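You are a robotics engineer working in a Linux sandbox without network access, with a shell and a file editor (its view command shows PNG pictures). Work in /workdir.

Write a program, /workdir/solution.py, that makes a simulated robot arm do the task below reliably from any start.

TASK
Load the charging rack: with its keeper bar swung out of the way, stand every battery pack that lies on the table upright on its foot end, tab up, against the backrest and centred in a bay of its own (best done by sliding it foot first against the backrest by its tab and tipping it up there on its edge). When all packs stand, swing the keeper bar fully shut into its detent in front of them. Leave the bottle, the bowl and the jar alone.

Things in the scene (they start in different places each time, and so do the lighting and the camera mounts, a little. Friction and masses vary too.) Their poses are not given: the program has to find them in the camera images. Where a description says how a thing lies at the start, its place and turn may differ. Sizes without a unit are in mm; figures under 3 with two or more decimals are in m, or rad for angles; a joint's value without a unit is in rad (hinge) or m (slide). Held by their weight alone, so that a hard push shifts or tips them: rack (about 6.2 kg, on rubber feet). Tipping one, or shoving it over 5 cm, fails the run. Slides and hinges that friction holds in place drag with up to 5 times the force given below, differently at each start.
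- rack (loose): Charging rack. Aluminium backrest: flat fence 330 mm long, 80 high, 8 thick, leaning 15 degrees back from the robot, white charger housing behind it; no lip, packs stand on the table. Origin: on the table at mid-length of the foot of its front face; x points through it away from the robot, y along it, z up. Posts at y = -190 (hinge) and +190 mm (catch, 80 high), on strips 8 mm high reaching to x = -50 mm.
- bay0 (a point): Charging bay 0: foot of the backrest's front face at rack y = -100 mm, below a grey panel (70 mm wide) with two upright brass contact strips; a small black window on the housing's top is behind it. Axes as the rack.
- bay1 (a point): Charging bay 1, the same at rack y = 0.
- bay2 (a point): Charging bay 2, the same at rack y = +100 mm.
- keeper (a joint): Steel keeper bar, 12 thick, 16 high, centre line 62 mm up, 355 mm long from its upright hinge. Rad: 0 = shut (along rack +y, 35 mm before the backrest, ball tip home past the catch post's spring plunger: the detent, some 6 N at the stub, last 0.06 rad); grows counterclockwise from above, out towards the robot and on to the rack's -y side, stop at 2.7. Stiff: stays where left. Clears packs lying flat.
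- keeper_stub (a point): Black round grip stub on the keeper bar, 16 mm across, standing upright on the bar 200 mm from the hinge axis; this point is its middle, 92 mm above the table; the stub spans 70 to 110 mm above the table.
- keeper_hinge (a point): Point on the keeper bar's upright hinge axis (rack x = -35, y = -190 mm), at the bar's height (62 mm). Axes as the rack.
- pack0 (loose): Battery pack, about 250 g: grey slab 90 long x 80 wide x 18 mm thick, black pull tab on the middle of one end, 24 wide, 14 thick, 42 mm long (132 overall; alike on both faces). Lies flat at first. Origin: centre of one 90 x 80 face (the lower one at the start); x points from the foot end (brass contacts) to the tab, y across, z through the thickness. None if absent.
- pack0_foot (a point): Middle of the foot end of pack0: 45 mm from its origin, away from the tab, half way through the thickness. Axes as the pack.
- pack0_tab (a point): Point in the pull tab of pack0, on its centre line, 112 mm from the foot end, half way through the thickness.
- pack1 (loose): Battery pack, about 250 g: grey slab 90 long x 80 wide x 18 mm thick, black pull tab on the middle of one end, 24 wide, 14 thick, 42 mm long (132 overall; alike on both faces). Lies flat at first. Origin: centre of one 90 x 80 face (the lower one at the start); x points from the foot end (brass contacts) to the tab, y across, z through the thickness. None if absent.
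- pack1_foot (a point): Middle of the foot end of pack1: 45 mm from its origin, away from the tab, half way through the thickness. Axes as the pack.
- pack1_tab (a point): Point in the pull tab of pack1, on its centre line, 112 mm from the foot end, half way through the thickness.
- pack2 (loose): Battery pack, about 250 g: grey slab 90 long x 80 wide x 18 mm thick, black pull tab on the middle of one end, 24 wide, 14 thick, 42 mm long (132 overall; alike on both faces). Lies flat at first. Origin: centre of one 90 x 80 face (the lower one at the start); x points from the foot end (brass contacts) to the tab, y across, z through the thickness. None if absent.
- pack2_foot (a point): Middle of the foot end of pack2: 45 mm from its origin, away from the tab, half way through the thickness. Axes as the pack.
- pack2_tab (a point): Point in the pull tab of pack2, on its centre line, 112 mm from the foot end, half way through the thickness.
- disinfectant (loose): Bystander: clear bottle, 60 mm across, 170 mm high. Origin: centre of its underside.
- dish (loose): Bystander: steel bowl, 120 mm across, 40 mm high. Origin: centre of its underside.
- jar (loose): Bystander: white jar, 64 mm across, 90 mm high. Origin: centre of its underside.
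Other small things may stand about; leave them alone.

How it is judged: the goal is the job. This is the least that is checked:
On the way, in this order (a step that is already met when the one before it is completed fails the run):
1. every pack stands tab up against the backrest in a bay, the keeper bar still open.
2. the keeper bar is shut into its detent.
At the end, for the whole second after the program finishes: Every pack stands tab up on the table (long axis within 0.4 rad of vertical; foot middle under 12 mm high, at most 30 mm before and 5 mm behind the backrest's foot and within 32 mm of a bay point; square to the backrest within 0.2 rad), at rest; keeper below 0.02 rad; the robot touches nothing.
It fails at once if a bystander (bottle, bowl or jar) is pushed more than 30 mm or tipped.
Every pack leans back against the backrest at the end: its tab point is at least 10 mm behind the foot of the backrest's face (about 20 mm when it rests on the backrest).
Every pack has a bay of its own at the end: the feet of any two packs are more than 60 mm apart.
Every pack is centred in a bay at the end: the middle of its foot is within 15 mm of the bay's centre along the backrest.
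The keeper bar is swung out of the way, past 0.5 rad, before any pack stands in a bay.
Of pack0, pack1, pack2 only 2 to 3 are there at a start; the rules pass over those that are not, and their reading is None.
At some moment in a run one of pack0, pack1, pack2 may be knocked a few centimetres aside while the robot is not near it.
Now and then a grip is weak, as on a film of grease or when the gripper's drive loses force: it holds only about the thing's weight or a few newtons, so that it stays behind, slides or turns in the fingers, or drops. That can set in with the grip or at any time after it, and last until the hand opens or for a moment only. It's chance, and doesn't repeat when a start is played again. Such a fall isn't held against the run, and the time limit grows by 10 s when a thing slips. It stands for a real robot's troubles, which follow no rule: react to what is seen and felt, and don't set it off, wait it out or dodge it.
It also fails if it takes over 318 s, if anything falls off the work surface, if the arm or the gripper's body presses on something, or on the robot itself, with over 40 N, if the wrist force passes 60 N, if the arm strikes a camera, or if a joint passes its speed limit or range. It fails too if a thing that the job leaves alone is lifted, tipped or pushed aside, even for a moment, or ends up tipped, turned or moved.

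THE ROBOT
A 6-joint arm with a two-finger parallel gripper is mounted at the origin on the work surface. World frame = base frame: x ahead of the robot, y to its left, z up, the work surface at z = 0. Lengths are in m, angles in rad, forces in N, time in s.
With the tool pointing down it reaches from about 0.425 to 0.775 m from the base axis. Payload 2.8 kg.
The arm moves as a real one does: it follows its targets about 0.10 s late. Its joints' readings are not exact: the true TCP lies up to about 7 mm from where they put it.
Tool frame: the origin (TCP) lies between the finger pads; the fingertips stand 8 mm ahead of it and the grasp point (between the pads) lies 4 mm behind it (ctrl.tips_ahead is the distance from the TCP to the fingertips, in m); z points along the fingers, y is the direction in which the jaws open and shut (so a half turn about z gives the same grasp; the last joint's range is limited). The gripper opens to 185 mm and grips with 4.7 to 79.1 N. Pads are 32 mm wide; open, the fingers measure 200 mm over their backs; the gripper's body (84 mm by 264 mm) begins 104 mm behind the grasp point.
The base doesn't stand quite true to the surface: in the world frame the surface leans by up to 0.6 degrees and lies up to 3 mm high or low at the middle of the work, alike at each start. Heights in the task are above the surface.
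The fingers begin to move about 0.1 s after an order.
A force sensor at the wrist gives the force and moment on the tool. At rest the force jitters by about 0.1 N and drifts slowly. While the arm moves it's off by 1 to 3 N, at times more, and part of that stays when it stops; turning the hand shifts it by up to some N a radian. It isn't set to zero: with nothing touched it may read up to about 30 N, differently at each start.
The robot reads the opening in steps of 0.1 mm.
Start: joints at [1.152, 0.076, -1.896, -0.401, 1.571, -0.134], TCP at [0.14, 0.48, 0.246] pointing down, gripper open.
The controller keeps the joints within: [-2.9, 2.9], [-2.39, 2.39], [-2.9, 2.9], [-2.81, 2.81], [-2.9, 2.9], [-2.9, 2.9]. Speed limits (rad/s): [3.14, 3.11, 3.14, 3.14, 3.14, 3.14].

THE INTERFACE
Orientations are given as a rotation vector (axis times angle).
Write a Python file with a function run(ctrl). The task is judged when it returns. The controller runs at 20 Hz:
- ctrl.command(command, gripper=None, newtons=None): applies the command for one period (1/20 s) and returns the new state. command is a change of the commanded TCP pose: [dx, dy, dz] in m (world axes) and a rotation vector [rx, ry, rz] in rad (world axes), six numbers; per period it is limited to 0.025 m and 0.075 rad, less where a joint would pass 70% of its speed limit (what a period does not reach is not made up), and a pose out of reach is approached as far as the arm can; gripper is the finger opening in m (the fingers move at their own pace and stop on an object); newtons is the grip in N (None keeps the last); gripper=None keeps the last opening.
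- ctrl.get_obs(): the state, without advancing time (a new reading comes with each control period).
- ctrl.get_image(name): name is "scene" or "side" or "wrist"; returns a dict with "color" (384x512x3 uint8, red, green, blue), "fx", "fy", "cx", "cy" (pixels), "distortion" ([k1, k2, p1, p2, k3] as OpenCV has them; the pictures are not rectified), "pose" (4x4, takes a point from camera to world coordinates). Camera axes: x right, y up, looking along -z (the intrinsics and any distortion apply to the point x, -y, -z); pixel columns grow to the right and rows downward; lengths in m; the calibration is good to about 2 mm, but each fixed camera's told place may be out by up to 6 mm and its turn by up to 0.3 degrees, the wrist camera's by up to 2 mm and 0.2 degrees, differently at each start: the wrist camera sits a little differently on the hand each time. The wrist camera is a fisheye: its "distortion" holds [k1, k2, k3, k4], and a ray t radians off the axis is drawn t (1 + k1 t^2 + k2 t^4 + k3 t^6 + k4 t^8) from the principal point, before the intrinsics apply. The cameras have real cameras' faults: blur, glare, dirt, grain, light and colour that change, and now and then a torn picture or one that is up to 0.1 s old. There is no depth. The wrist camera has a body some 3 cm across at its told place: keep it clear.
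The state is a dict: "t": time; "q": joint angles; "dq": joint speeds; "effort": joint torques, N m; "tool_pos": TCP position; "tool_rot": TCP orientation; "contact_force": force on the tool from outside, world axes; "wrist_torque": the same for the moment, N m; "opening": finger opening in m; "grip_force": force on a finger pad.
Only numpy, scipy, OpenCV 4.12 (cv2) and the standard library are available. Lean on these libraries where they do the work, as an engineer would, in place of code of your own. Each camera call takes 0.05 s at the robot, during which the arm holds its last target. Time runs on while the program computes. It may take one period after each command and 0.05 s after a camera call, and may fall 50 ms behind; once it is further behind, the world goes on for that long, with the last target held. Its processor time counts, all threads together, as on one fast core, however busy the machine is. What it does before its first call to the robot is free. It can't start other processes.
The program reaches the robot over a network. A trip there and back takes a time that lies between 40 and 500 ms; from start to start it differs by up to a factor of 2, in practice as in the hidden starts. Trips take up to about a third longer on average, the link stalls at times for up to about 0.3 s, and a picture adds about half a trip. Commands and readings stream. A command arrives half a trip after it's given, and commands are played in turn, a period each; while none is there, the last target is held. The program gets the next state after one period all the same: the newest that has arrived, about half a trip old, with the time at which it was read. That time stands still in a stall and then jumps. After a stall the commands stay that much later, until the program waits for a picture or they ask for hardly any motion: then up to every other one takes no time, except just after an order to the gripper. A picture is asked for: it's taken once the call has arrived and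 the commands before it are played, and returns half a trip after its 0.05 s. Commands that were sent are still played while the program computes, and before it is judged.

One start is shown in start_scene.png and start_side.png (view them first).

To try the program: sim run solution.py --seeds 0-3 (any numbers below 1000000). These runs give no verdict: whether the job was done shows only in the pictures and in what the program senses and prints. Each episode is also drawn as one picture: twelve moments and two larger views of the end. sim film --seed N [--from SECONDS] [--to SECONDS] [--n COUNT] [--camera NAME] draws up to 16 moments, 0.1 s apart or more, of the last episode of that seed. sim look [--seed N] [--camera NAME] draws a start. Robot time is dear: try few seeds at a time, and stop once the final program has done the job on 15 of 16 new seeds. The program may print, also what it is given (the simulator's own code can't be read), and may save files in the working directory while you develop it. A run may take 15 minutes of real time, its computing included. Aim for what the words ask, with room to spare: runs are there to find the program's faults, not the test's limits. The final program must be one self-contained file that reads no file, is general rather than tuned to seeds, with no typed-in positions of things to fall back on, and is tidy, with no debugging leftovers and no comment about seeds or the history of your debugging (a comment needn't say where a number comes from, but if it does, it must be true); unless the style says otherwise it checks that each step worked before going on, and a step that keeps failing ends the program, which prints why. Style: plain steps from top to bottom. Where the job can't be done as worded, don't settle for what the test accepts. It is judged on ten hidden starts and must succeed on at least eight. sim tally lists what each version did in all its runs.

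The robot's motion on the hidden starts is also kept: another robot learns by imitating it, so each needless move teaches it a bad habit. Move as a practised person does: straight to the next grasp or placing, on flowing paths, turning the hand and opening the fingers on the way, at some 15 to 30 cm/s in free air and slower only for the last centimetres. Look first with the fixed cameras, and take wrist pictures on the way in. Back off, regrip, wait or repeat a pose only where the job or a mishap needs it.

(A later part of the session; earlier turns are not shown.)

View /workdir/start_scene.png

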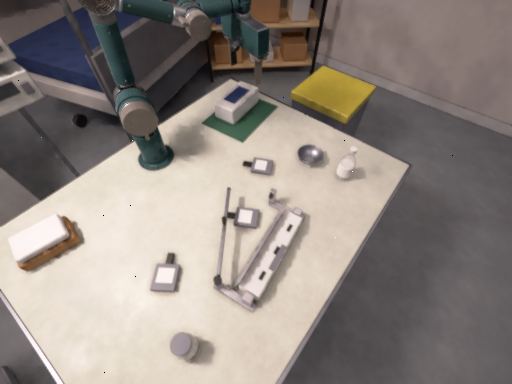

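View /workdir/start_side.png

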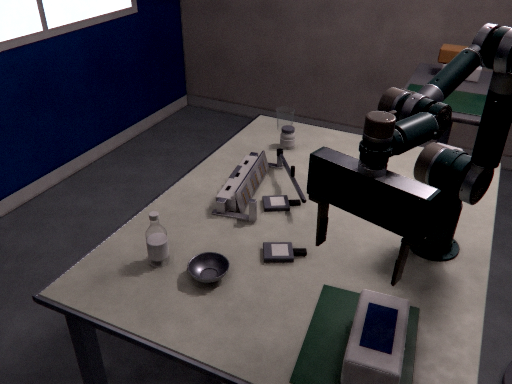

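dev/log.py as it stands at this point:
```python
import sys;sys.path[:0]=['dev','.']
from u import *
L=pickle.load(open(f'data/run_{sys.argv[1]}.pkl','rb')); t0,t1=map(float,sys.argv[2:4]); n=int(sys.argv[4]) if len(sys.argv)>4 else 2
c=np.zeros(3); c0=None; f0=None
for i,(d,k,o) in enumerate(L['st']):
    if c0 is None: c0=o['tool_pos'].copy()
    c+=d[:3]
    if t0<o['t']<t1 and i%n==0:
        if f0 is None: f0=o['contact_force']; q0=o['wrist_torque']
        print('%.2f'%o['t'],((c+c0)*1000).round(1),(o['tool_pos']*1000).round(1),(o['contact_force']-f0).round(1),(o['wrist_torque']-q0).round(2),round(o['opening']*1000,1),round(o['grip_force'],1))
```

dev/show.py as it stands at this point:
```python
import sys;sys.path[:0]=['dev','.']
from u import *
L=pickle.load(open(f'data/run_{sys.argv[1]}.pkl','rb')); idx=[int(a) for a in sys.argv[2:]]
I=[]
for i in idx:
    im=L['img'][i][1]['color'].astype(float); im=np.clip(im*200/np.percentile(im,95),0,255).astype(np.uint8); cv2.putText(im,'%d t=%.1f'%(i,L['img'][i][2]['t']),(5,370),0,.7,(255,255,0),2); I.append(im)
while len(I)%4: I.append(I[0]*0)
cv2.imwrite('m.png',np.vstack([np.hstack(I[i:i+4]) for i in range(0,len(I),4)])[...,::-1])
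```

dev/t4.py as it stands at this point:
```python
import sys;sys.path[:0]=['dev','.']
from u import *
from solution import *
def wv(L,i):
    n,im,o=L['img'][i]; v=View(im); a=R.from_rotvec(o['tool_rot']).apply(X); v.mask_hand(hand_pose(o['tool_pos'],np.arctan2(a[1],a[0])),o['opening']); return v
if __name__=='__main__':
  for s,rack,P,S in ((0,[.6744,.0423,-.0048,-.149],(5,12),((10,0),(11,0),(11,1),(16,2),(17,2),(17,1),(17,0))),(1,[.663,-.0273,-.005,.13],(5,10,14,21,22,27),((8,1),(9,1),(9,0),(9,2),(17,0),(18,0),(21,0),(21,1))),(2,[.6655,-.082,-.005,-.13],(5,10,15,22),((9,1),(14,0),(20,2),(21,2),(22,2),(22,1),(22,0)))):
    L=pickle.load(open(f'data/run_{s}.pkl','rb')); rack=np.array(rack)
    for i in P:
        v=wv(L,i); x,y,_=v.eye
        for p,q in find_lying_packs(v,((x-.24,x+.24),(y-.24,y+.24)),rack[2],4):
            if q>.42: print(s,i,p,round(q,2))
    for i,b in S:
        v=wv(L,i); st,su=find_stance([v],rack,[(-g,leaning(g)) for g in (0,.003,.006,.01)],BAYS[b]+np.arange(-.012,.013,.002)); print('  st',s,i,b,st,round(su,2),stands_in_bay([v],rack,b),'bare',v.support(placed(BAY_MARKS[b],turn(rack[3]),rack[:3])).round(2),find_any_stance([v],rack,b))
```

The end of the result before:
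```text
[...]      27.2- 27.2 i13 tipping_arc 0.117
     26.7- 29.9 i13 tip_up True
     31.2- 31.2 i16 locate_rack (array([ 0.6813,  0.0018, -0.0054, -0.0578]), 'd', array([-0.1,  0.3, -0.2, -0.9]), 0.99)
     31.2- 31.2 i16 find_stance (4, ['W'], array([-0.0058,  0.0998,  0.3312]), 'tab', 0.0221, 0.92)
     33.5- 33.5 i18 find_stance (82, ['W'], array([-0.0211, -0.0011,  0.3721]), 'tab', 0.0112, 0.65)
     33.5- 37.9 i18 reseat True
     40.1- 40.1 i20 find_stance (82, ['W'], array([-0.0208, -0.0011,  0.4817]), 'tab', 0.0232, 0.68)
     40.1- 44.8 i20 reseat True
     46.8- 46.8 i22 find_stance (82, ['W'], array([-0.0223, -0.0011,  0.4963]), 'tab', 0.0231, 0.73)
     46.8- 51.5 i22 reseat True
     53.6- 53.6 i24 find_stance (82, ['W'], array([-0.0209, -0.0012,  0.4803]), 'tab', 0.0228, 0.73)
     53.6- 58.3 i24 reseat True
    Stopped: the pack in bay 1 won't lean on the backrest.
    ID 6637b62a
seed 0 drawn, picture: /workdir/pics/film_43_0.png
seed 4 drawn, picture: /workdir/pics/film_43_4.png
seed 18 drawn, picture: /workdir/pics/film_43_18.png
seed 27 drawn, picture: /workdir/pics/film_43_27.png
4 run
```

```bash
cd /workdir; python3 dev/log.py 4 57.0 59.2 2; echo; python3 dev/log.py 4 62.1 64.0 2; echo; python3 dev/log.py 18 37.2 39.2 2;  python3 dev/show.py 18 14 16 20 22 26 28 30 12; cp m.png m2.png; python3 dev/show.py 27 10 18 20 5; python3 -c "
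import cv2,numpy as np; cv2.imwrite('m.png',np.vstack([cv2.imread('m2.png'),cv2.imread('m.png')]))"
```

View /workdir/m.png

```text
57.11 [564.6 -24.2  85.9] [482.4 -57.6  85.3] [0. 0. 0.] [0. 0. 0.] 15.7 12.1
57.19 [582.6 -21.7  85.9] [497.7 -47.8  84.9] [ 1.6  0.8 -1.9] [ 0.12 -0.12  0.04] 15.7 12.1
57.31 [596.3 -20.9  85.9] [520.5 -36.5  84.4] [ 2.6  0.8 -4.5] [ 0.3  -0.27  0.06] 15.9 12.2
57.41 [605.8 -20.9  85.9] [540.8 -29.3  83.9] [ 4.4  1.4 -8.1] [ 0.48 -0.41  0.05] 15.9 12.1
57.51 [612.1 -21.2  85.9] [560.9 -24.4  83.4] [ 5.4  2.1 -9.4] [ 0.58 -0.61  0.04] 15.9 12.1
57.61 [616.4 -21.6  85.9] [578.7 -21.8  82.9] [  6.   2. -12.] [ 0.61 -0.83  0.05] 15.9 12.1
57.71 [619.3 -21.9  85.9] [592.4 -20.9  82.5] [  7.8   1.9 -13.2] [ 0.67 -0.98  0.05] 15.9 12.1
57.81 [621.5 -22.1  85.9] [601.8 -20.9  82.3] [  8.4   1.7 -14. ] [ 0.62 -1.07  0.07] 15.9 12.1
57.91 [623.  -22.3  85.9] [608.1 -21.1  82.1] [  8.7   1.4 -14.5] [ 0.73 -1.14  0.1 ] 15.7 12.1
58.02 [623.8 -22.4  85.9] [612.5 -21.4  82. ] [  8.5   2.4 -14.8] [ 0.83 -1.17  0.09] 15.7 12.0
58.08 [624.  -22.4  85.9] [614.  -21.5  81.7] [-5.1  1.3 -3.8] [0.72 2.01 0.05] 15.9 12.0
58.20 [624.  -22.4  85.9] [616.4 -21.8  81.7] [-0.2  3.3 -9.4] [1.13 0.76 0.02] 15.7 12.0
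58.31 [624.  -22.4  85.9] [618.3 -22.   81.7] [  3.1   1.8 -11.7] [0.84 0.1  0.05] 15.7 12.0
58.40 [624.  -22.4  85.9] [619.1 -22.1  81.7] [  4.1   2.1 -12.8] [ 0.84 -0.2   0.05] 15.7 12.0
58.50 [624.  -22.4  85.9] [619.4 -22.1  81.7] [  4.4   2.  -12.7] [ 0.84 -0.22  0.05] 15.7 12.0
58.62 [624.  -22.4  85.9] [619.5 -22.1  81.7] [  5.    1.9 -13.3] [ 0.82 -0.38  0.06] 15.7 12.0
58.67 [624.  -22.4  85.9] [619.5 -22.1  81.7] [  5.    1.9 -13.3] [ 0.85 -0.37  0.05] 15.7 12.0
58.80 [624.  -22.4  85.9] [619.8 -22.7  82.1] [ 9.4 -8.3 -8.5] [-1.36 -1.68  0.02] 17.9 0.0
58.91 [624.  -22.4  86.8] [621.8 -23.2  83.8] [ 9.8 -7.  -9.2] [-1.23 -1.69  0.03] 31.2 0.0
59.01 [624.  -22.4  92.3] [623.1 -23.6  85. ] [ 9.4 -6.9 -9.5] [-1.2  -1.65  0.03] 33.7 0.0
59.11 [624.  -22.4 104.4] [623.7 -23.8  85.5] [ 9.7 -6.4 -9.4] [-1.18 -1.68  0.04] 33.9 0.0

62.16 [618.6 -22.6  82.5] [618.9 -21.6  83.2] [0. 0. 0.] [0. 0. 0.] 19.6 0.0
62.26 [618.6 -22.6  82.5] [618.8 -21.6  83.2] [-0.7  2.   2.3] [0.54 0.39 0.05] 15.9 12.0
62.34 [619.1 -22.7  82.5] [618.8 -21.7  83.2] [-1.  3.  3.] [0.77 0.47 0.03] 15.9 12.0
62.47 [620.4 -22.8  82.5] [618.8 -21.7  83.2] [-1.1  4.5  3.1] [1.14 0.48 0.04] 15.9 12.0
62.54 [622.4 -23.   82.5] [618.8 -21.7  83.1] [-2.   5.1  5.4] [1.29 0.67 0.03] 15.9 12.0
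62.66 [624.4 -23.3  82.5] [618.8 -21.7  82.9] [-4.2  5.2 15.2] [1.32 1.17 0.05] 15.9 12.1
62.73 [625.8 -23.4  82.5] [619.5 -21.8  82.9] [-5.6  5.8 12.8] [1.4  1.5  0.03] 15.9 12.1
62.87 [626.4 -23.5  82.5] [622.6 -22.2  82.9] [-1.9  5.6  9.1] [1.45 0.67 0.04] 15.9 12.1
62.97 [626.4 -23.5  82.5] [624.6 -22.4  82.8] [-1.   5.6  7.8] [1.49 0.47 0.03] 15.9 12.1
63.07 [626.4 -23.5  82.5] [625.  -22.5  82.6] [-14.9   6.6  19.1] [ 1.75  3.83 -0.01] 16.0 12.3
63.16 [626.4 -23.5  82.5] [625.  -22.5  82.6] [-15.9   6.7  19.3] [ 1.72  4.04 -0.01] 16.0 12.3
63.24 [626.4 -23.5  82.5] [625.  -22.5  82.6] [-15.8   6.7  19.3] [1.7  4.03 0.  ] 16.0 12.3
63.37 [626.4 -23.5  82.5] [625.  -22.5  82.6] [-15.9   6.6  19.2] [1.69 4.02 0.01] 16.0 12.3
63.46 [626.4 -23.5  82.5] [625.  -22.5  82.6] [-15.8   6.7  19.3] [1.7  4.02 0.  ] 16.0 12.3
63.57 [626.4 -23.5  82.5] [624.9 -22.7  82.3] [ 0.5 -1.1 -0.5] [-0.07 -0.03 -0.  ] 17.3 0.0
63.67 [626.4 -23.5  82.7] [624.8 -23.4  81.3] [ 0.1 -0.5  0.1] [-0.02  0.01 -0.  ] 30.1 0.0
63.75 [626.4 -23.5  85.4] [625.1 -23.7  81.3] [ 0.3 -0.7 -0.3] [-0.02  0.01  0.  ] 33.3 0.0
63.87 [626.4 -23.5  94.2] [625.9 -23.9  82. ] [-0.1 -0.6  0.4] [-0.    0.02 -0.  ] 33.9 0.0
63.92 [626.4 -23.5 109.1] [625.9 -23.9  82. ] [-0.1 -0.5  0.5] [-0.02  0.02  0.  ] 33.9 0.0

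37.28 [590.3  81.3  87.8] [544.6  74.6  84.6] [0. 0. 0.] [0. 0. 0.] 15.7 12.1
37.38 [603.8  82.   87.8] [564.7  79.9  84.1] [-0.2  0.6 -2.5] [ 0.2  -0.03 -0.08] 15.7 12.0
37.48 [613.   81.9  87.8] [581.5  82.7  83.6] [ 1.3  1.1 -3.2] [ 0.36 -0.17 -0.12] 15.7 12.0
37.58 [619.2  81.6  87.8] [596.   84.   83.2] [ 1.2  1.4 -4.7] [ 0.48 -0.24 -0.18] 15.7 12.0
37.67 [623.4  81.2  87.8] [606.2  84.3  82.9] [ 1.1 -0.8 -4.9] [ 0.25 -0.3  -0.2 ] 15.7 12.0
37.77 [626.3  80.9  87.8] [612.5  84.3  82.7] [ 1.6 -5.3 -5.9] [-0.87 -0.3  -0.2 ] 15.7 12.0
37.88 [628.4  80.7  87.8] [617.9  84.1  82.9] [  0.1  -5.6 -12.6] [-0.99 -0.16 -0.27] 15.7 12.0
37.98 [629.9  80.5  87.8] [621.3  83.8  83.4] [  0.3  -3.2 -16.3] [-0.31 -0.21 -0.3 ] 15.7 12.0
38.08 [630.6  80.4  87.8] [623.6  83.5  83.9] [ -9.6  -2.3 -10.2] [-0.1   2.25 -0.29] 15.9 11.9
38.18 [630.8  80.4  87.8] [625.2  83.4  83.9] [ -7.6  -1.9 -12.2] [ 0.02  1.78 -0.31] 15.9 11.9
38.28 [630.8  80.4  87.8] [626.2  83.3  83.9] [ -5.9  -1.9 -13.2] [ 0.08  1.37 -0.32] 15.9 11.9
38.38 [630.8  80.4  87.8] [626.6  83.3  83.9] [ -4.9  -1.7 -14.2] [ 0.11  1.1  -0.29] 15.9 11.9
38.48 [630.8  80.4  87.8] [626.6  83.2  83.9] [ -4.4  -2.  -14.4] [ 0.09  1.01 -0.31] 15.7 11.9
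38.58 [630.8  80.4  87.8] [626.6  83.2  83.9] [ -4.4  -1.9 -14.5] [ 0.09  0.98 -0.3 ] 15.9 11.9
38.67 [630.8  80.4  87.8] [626.6  83.2  83.9] [ -4.4  -1.8 -14.5] [ 0.09  0.97 -0.3 ] 15.9 11.9
38.76 [630.8  80.4  87.8] [626.6  83.2  83.9] [ -4.4  -1.7 -14.5] [ 0.1   0.98 -0.31] 15.9 11.9
38.88 [630.8  80.4  87.8] [630.5  82.5  87.3] [ 3.6 -5.1  3.4] [-0.66 -0.98 -0.31] 29.3 0.0
38.98 [630.8  80.4  88.7] [631.2  81.7  87.9] [ 3.1 -4.8  3.1] [-0.65 -0.93 -0.28] 33.4 0.0
39.07 [630.8  80.4  94.2] [631.3  81.2  87.9] [ 3.3 -4.7  3.3] [-0.66 -0.94 -0.29] 33.9 0.0
39.18 [630.8  80.4 106.3] [631.5  80.7  88.6] [ 2.8 -4.7  2.6] [-0.64 -0.93 -0.29] 34.0 0.0
```

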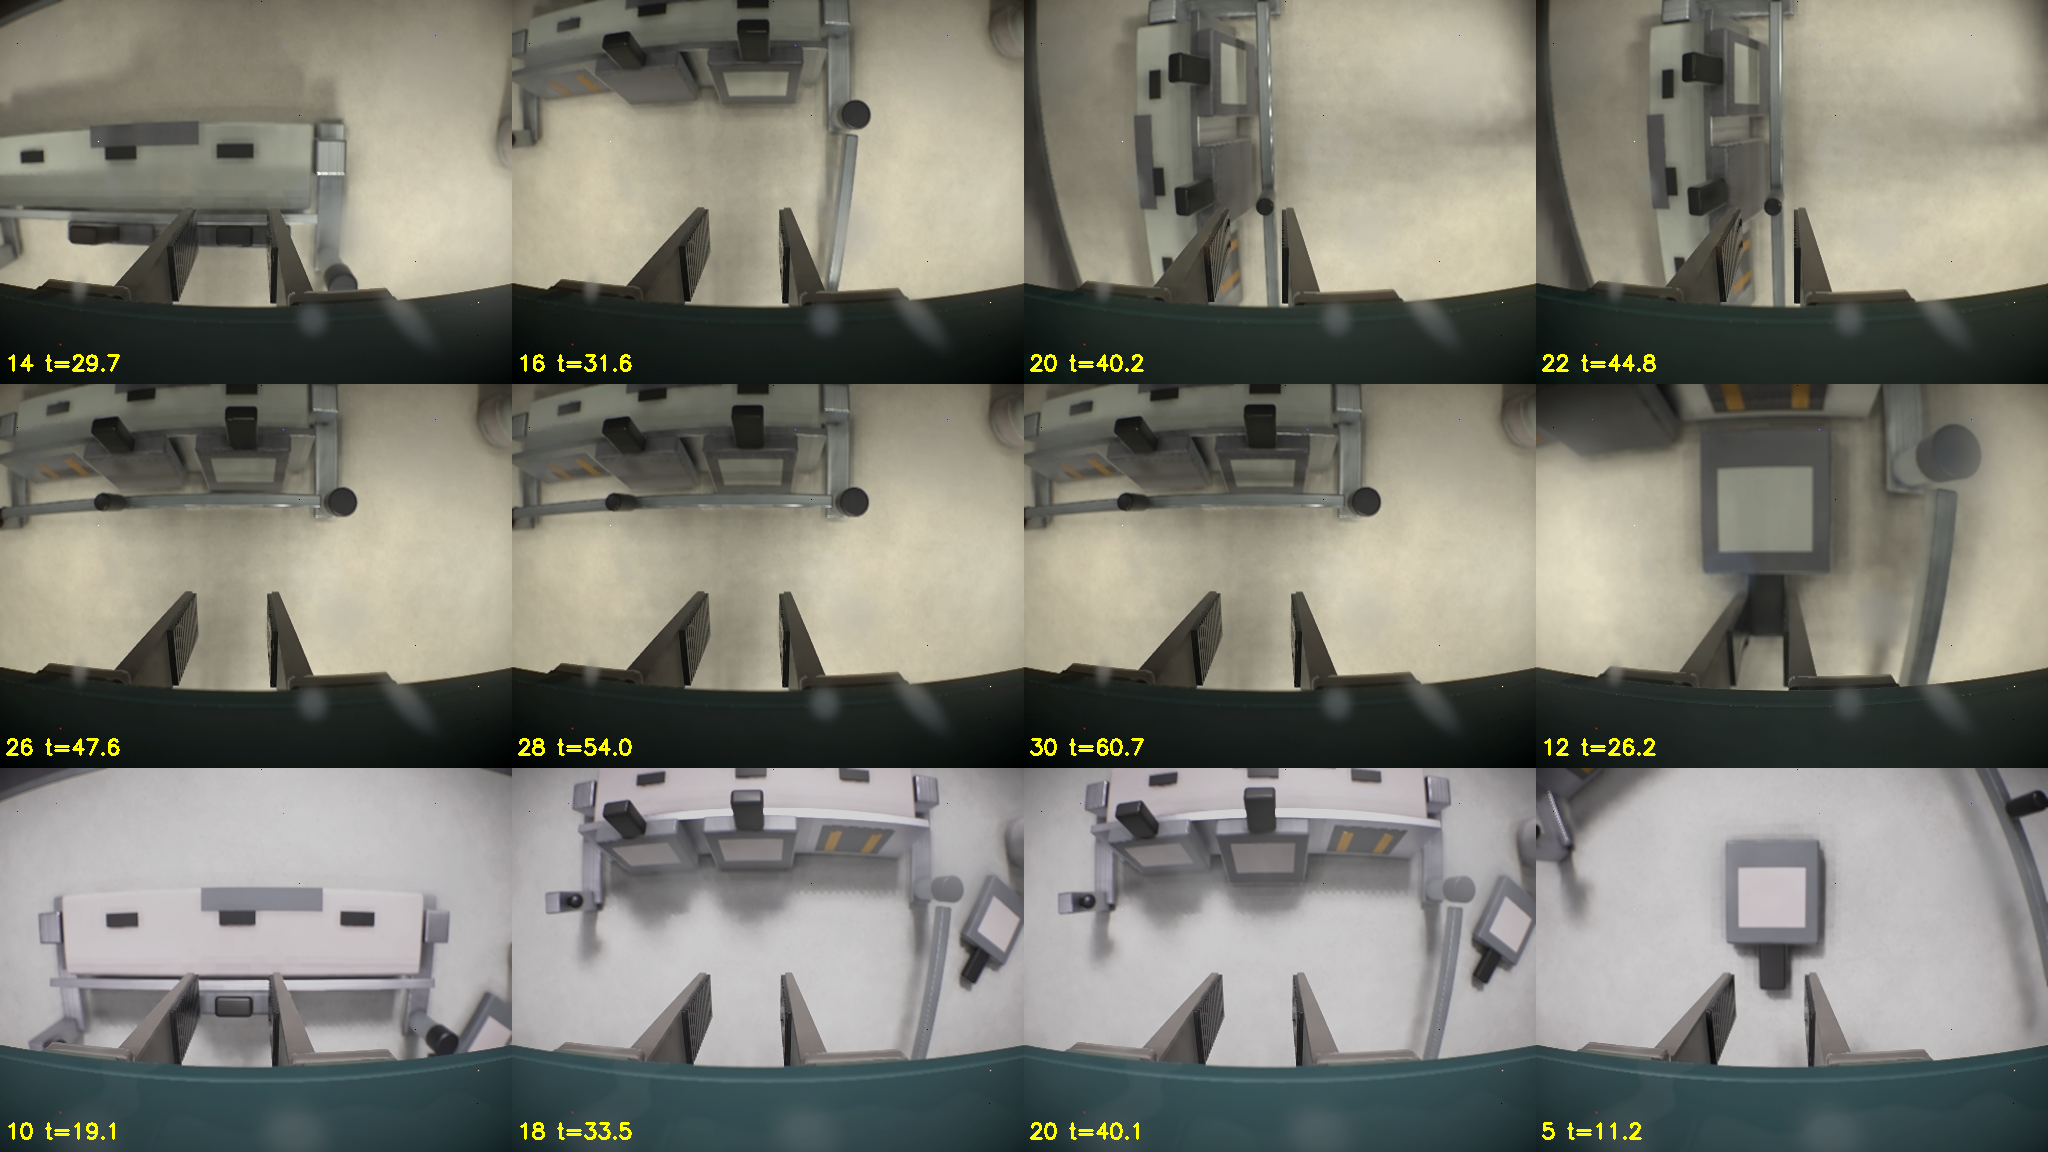

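```bash
cd /workdir; cat > dev/t6.py <<'E'
import sys;sys.path[:0]=['dev','.']
from t4 import *
class C:
    def __init__(s,D): s.D=list(D)
    def get_image(s,n): d=s.D.pop(0); s.D.append(d); return d[1]
I=[]
for s,rack,idx in ((4,[.6566,-.0373,-.0065,-.1293],(12,16)),(27,[.6814,.002,-.0057,-.0585],(12,17))):
    L=pickle.load(open(f'data/run_{s}.pkl','rb')); sc=Scene(C(L['img'][:2])); rack=np.array(rack)
    for i in idx:
        v=View(L['img'][i][1],rack[:3]-sc.rack_seen_at['scene']); print(locate_rack(v,rack,.005,[.005,.005,.001,.01])[0]-rack)
        ys=np.arange(-.02,.021,.002); print(np.array([v.support(standing_edges(rack,(-.004,y,leaning(.004)),v.eye),.6) for y in ys]).round(2))
        e=join(standing_edges(rack,(-.004,0,leaning(.004)),v.eye),rack_edges(rack,v.eye)); px=v.project(e.at[e.weight>0]); x0,y0=np.int32(px[0])-40
        im=L['img'][i][1]['color'].astype(float); im=np.clip(im*200/np.percentile(im,95),0,255).astype(np.uint8)
        im=cv2.resize(im[y0:y0+80,x0:x0+80],None,fx=6,fy=6,interpolation=cv2.INTER_CUBIC); raw=im.copy()
        for q in px: cv2.circle(im,tuple(np.int32((q-[x0,y0])*6+3)),1,(255,0,0),-1)
        I.append(np.vstack([raw,im]))
cv2.imwrite('m.png',np.hstack(I)[...,::-1])
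E
python3 dev/t6.py
```

View /workdir/m.png

```text
[ 0.0001 -0.      0.0001  0.0029]
[0.74 0.76 0.77 0.78 0.79 0.8  0.8  0.82 0.83 0.83 0.82 0.81 0.79 0.76 0.72 0.68 0.64 0.59 0.52 0.43 0.33]
[-0.     -0.      0.0001  0.0031]
[0.77 0.78 0.8  0.8  0.8  0.8  0.78 0.78 0.78 0.78 0.77 0.74 0.7  0.65 0.6  0.56 0.53 0.49 0.45 0.43 0.41]
[-0.0001 -0.0001 -0.0001  0.0045]
[0.77 0.75 0.75 0.74 0.75 0.74 0.72 0.69 0.67 0.64 0.61 0.52 0.44 0.4  0.38 0.37 0.36 0.36 0.37 0.38 0.39]
[ 0.      0.     -0.0001  0.0042]
[0.73 0.72 0.71 0.7  0.71 0.68 0.64 0.62 0.6  0.54 0.45 0.36 0.32 0.3  0.29 0.28 0.28 0.31 0.34 0.38 0.43]
```

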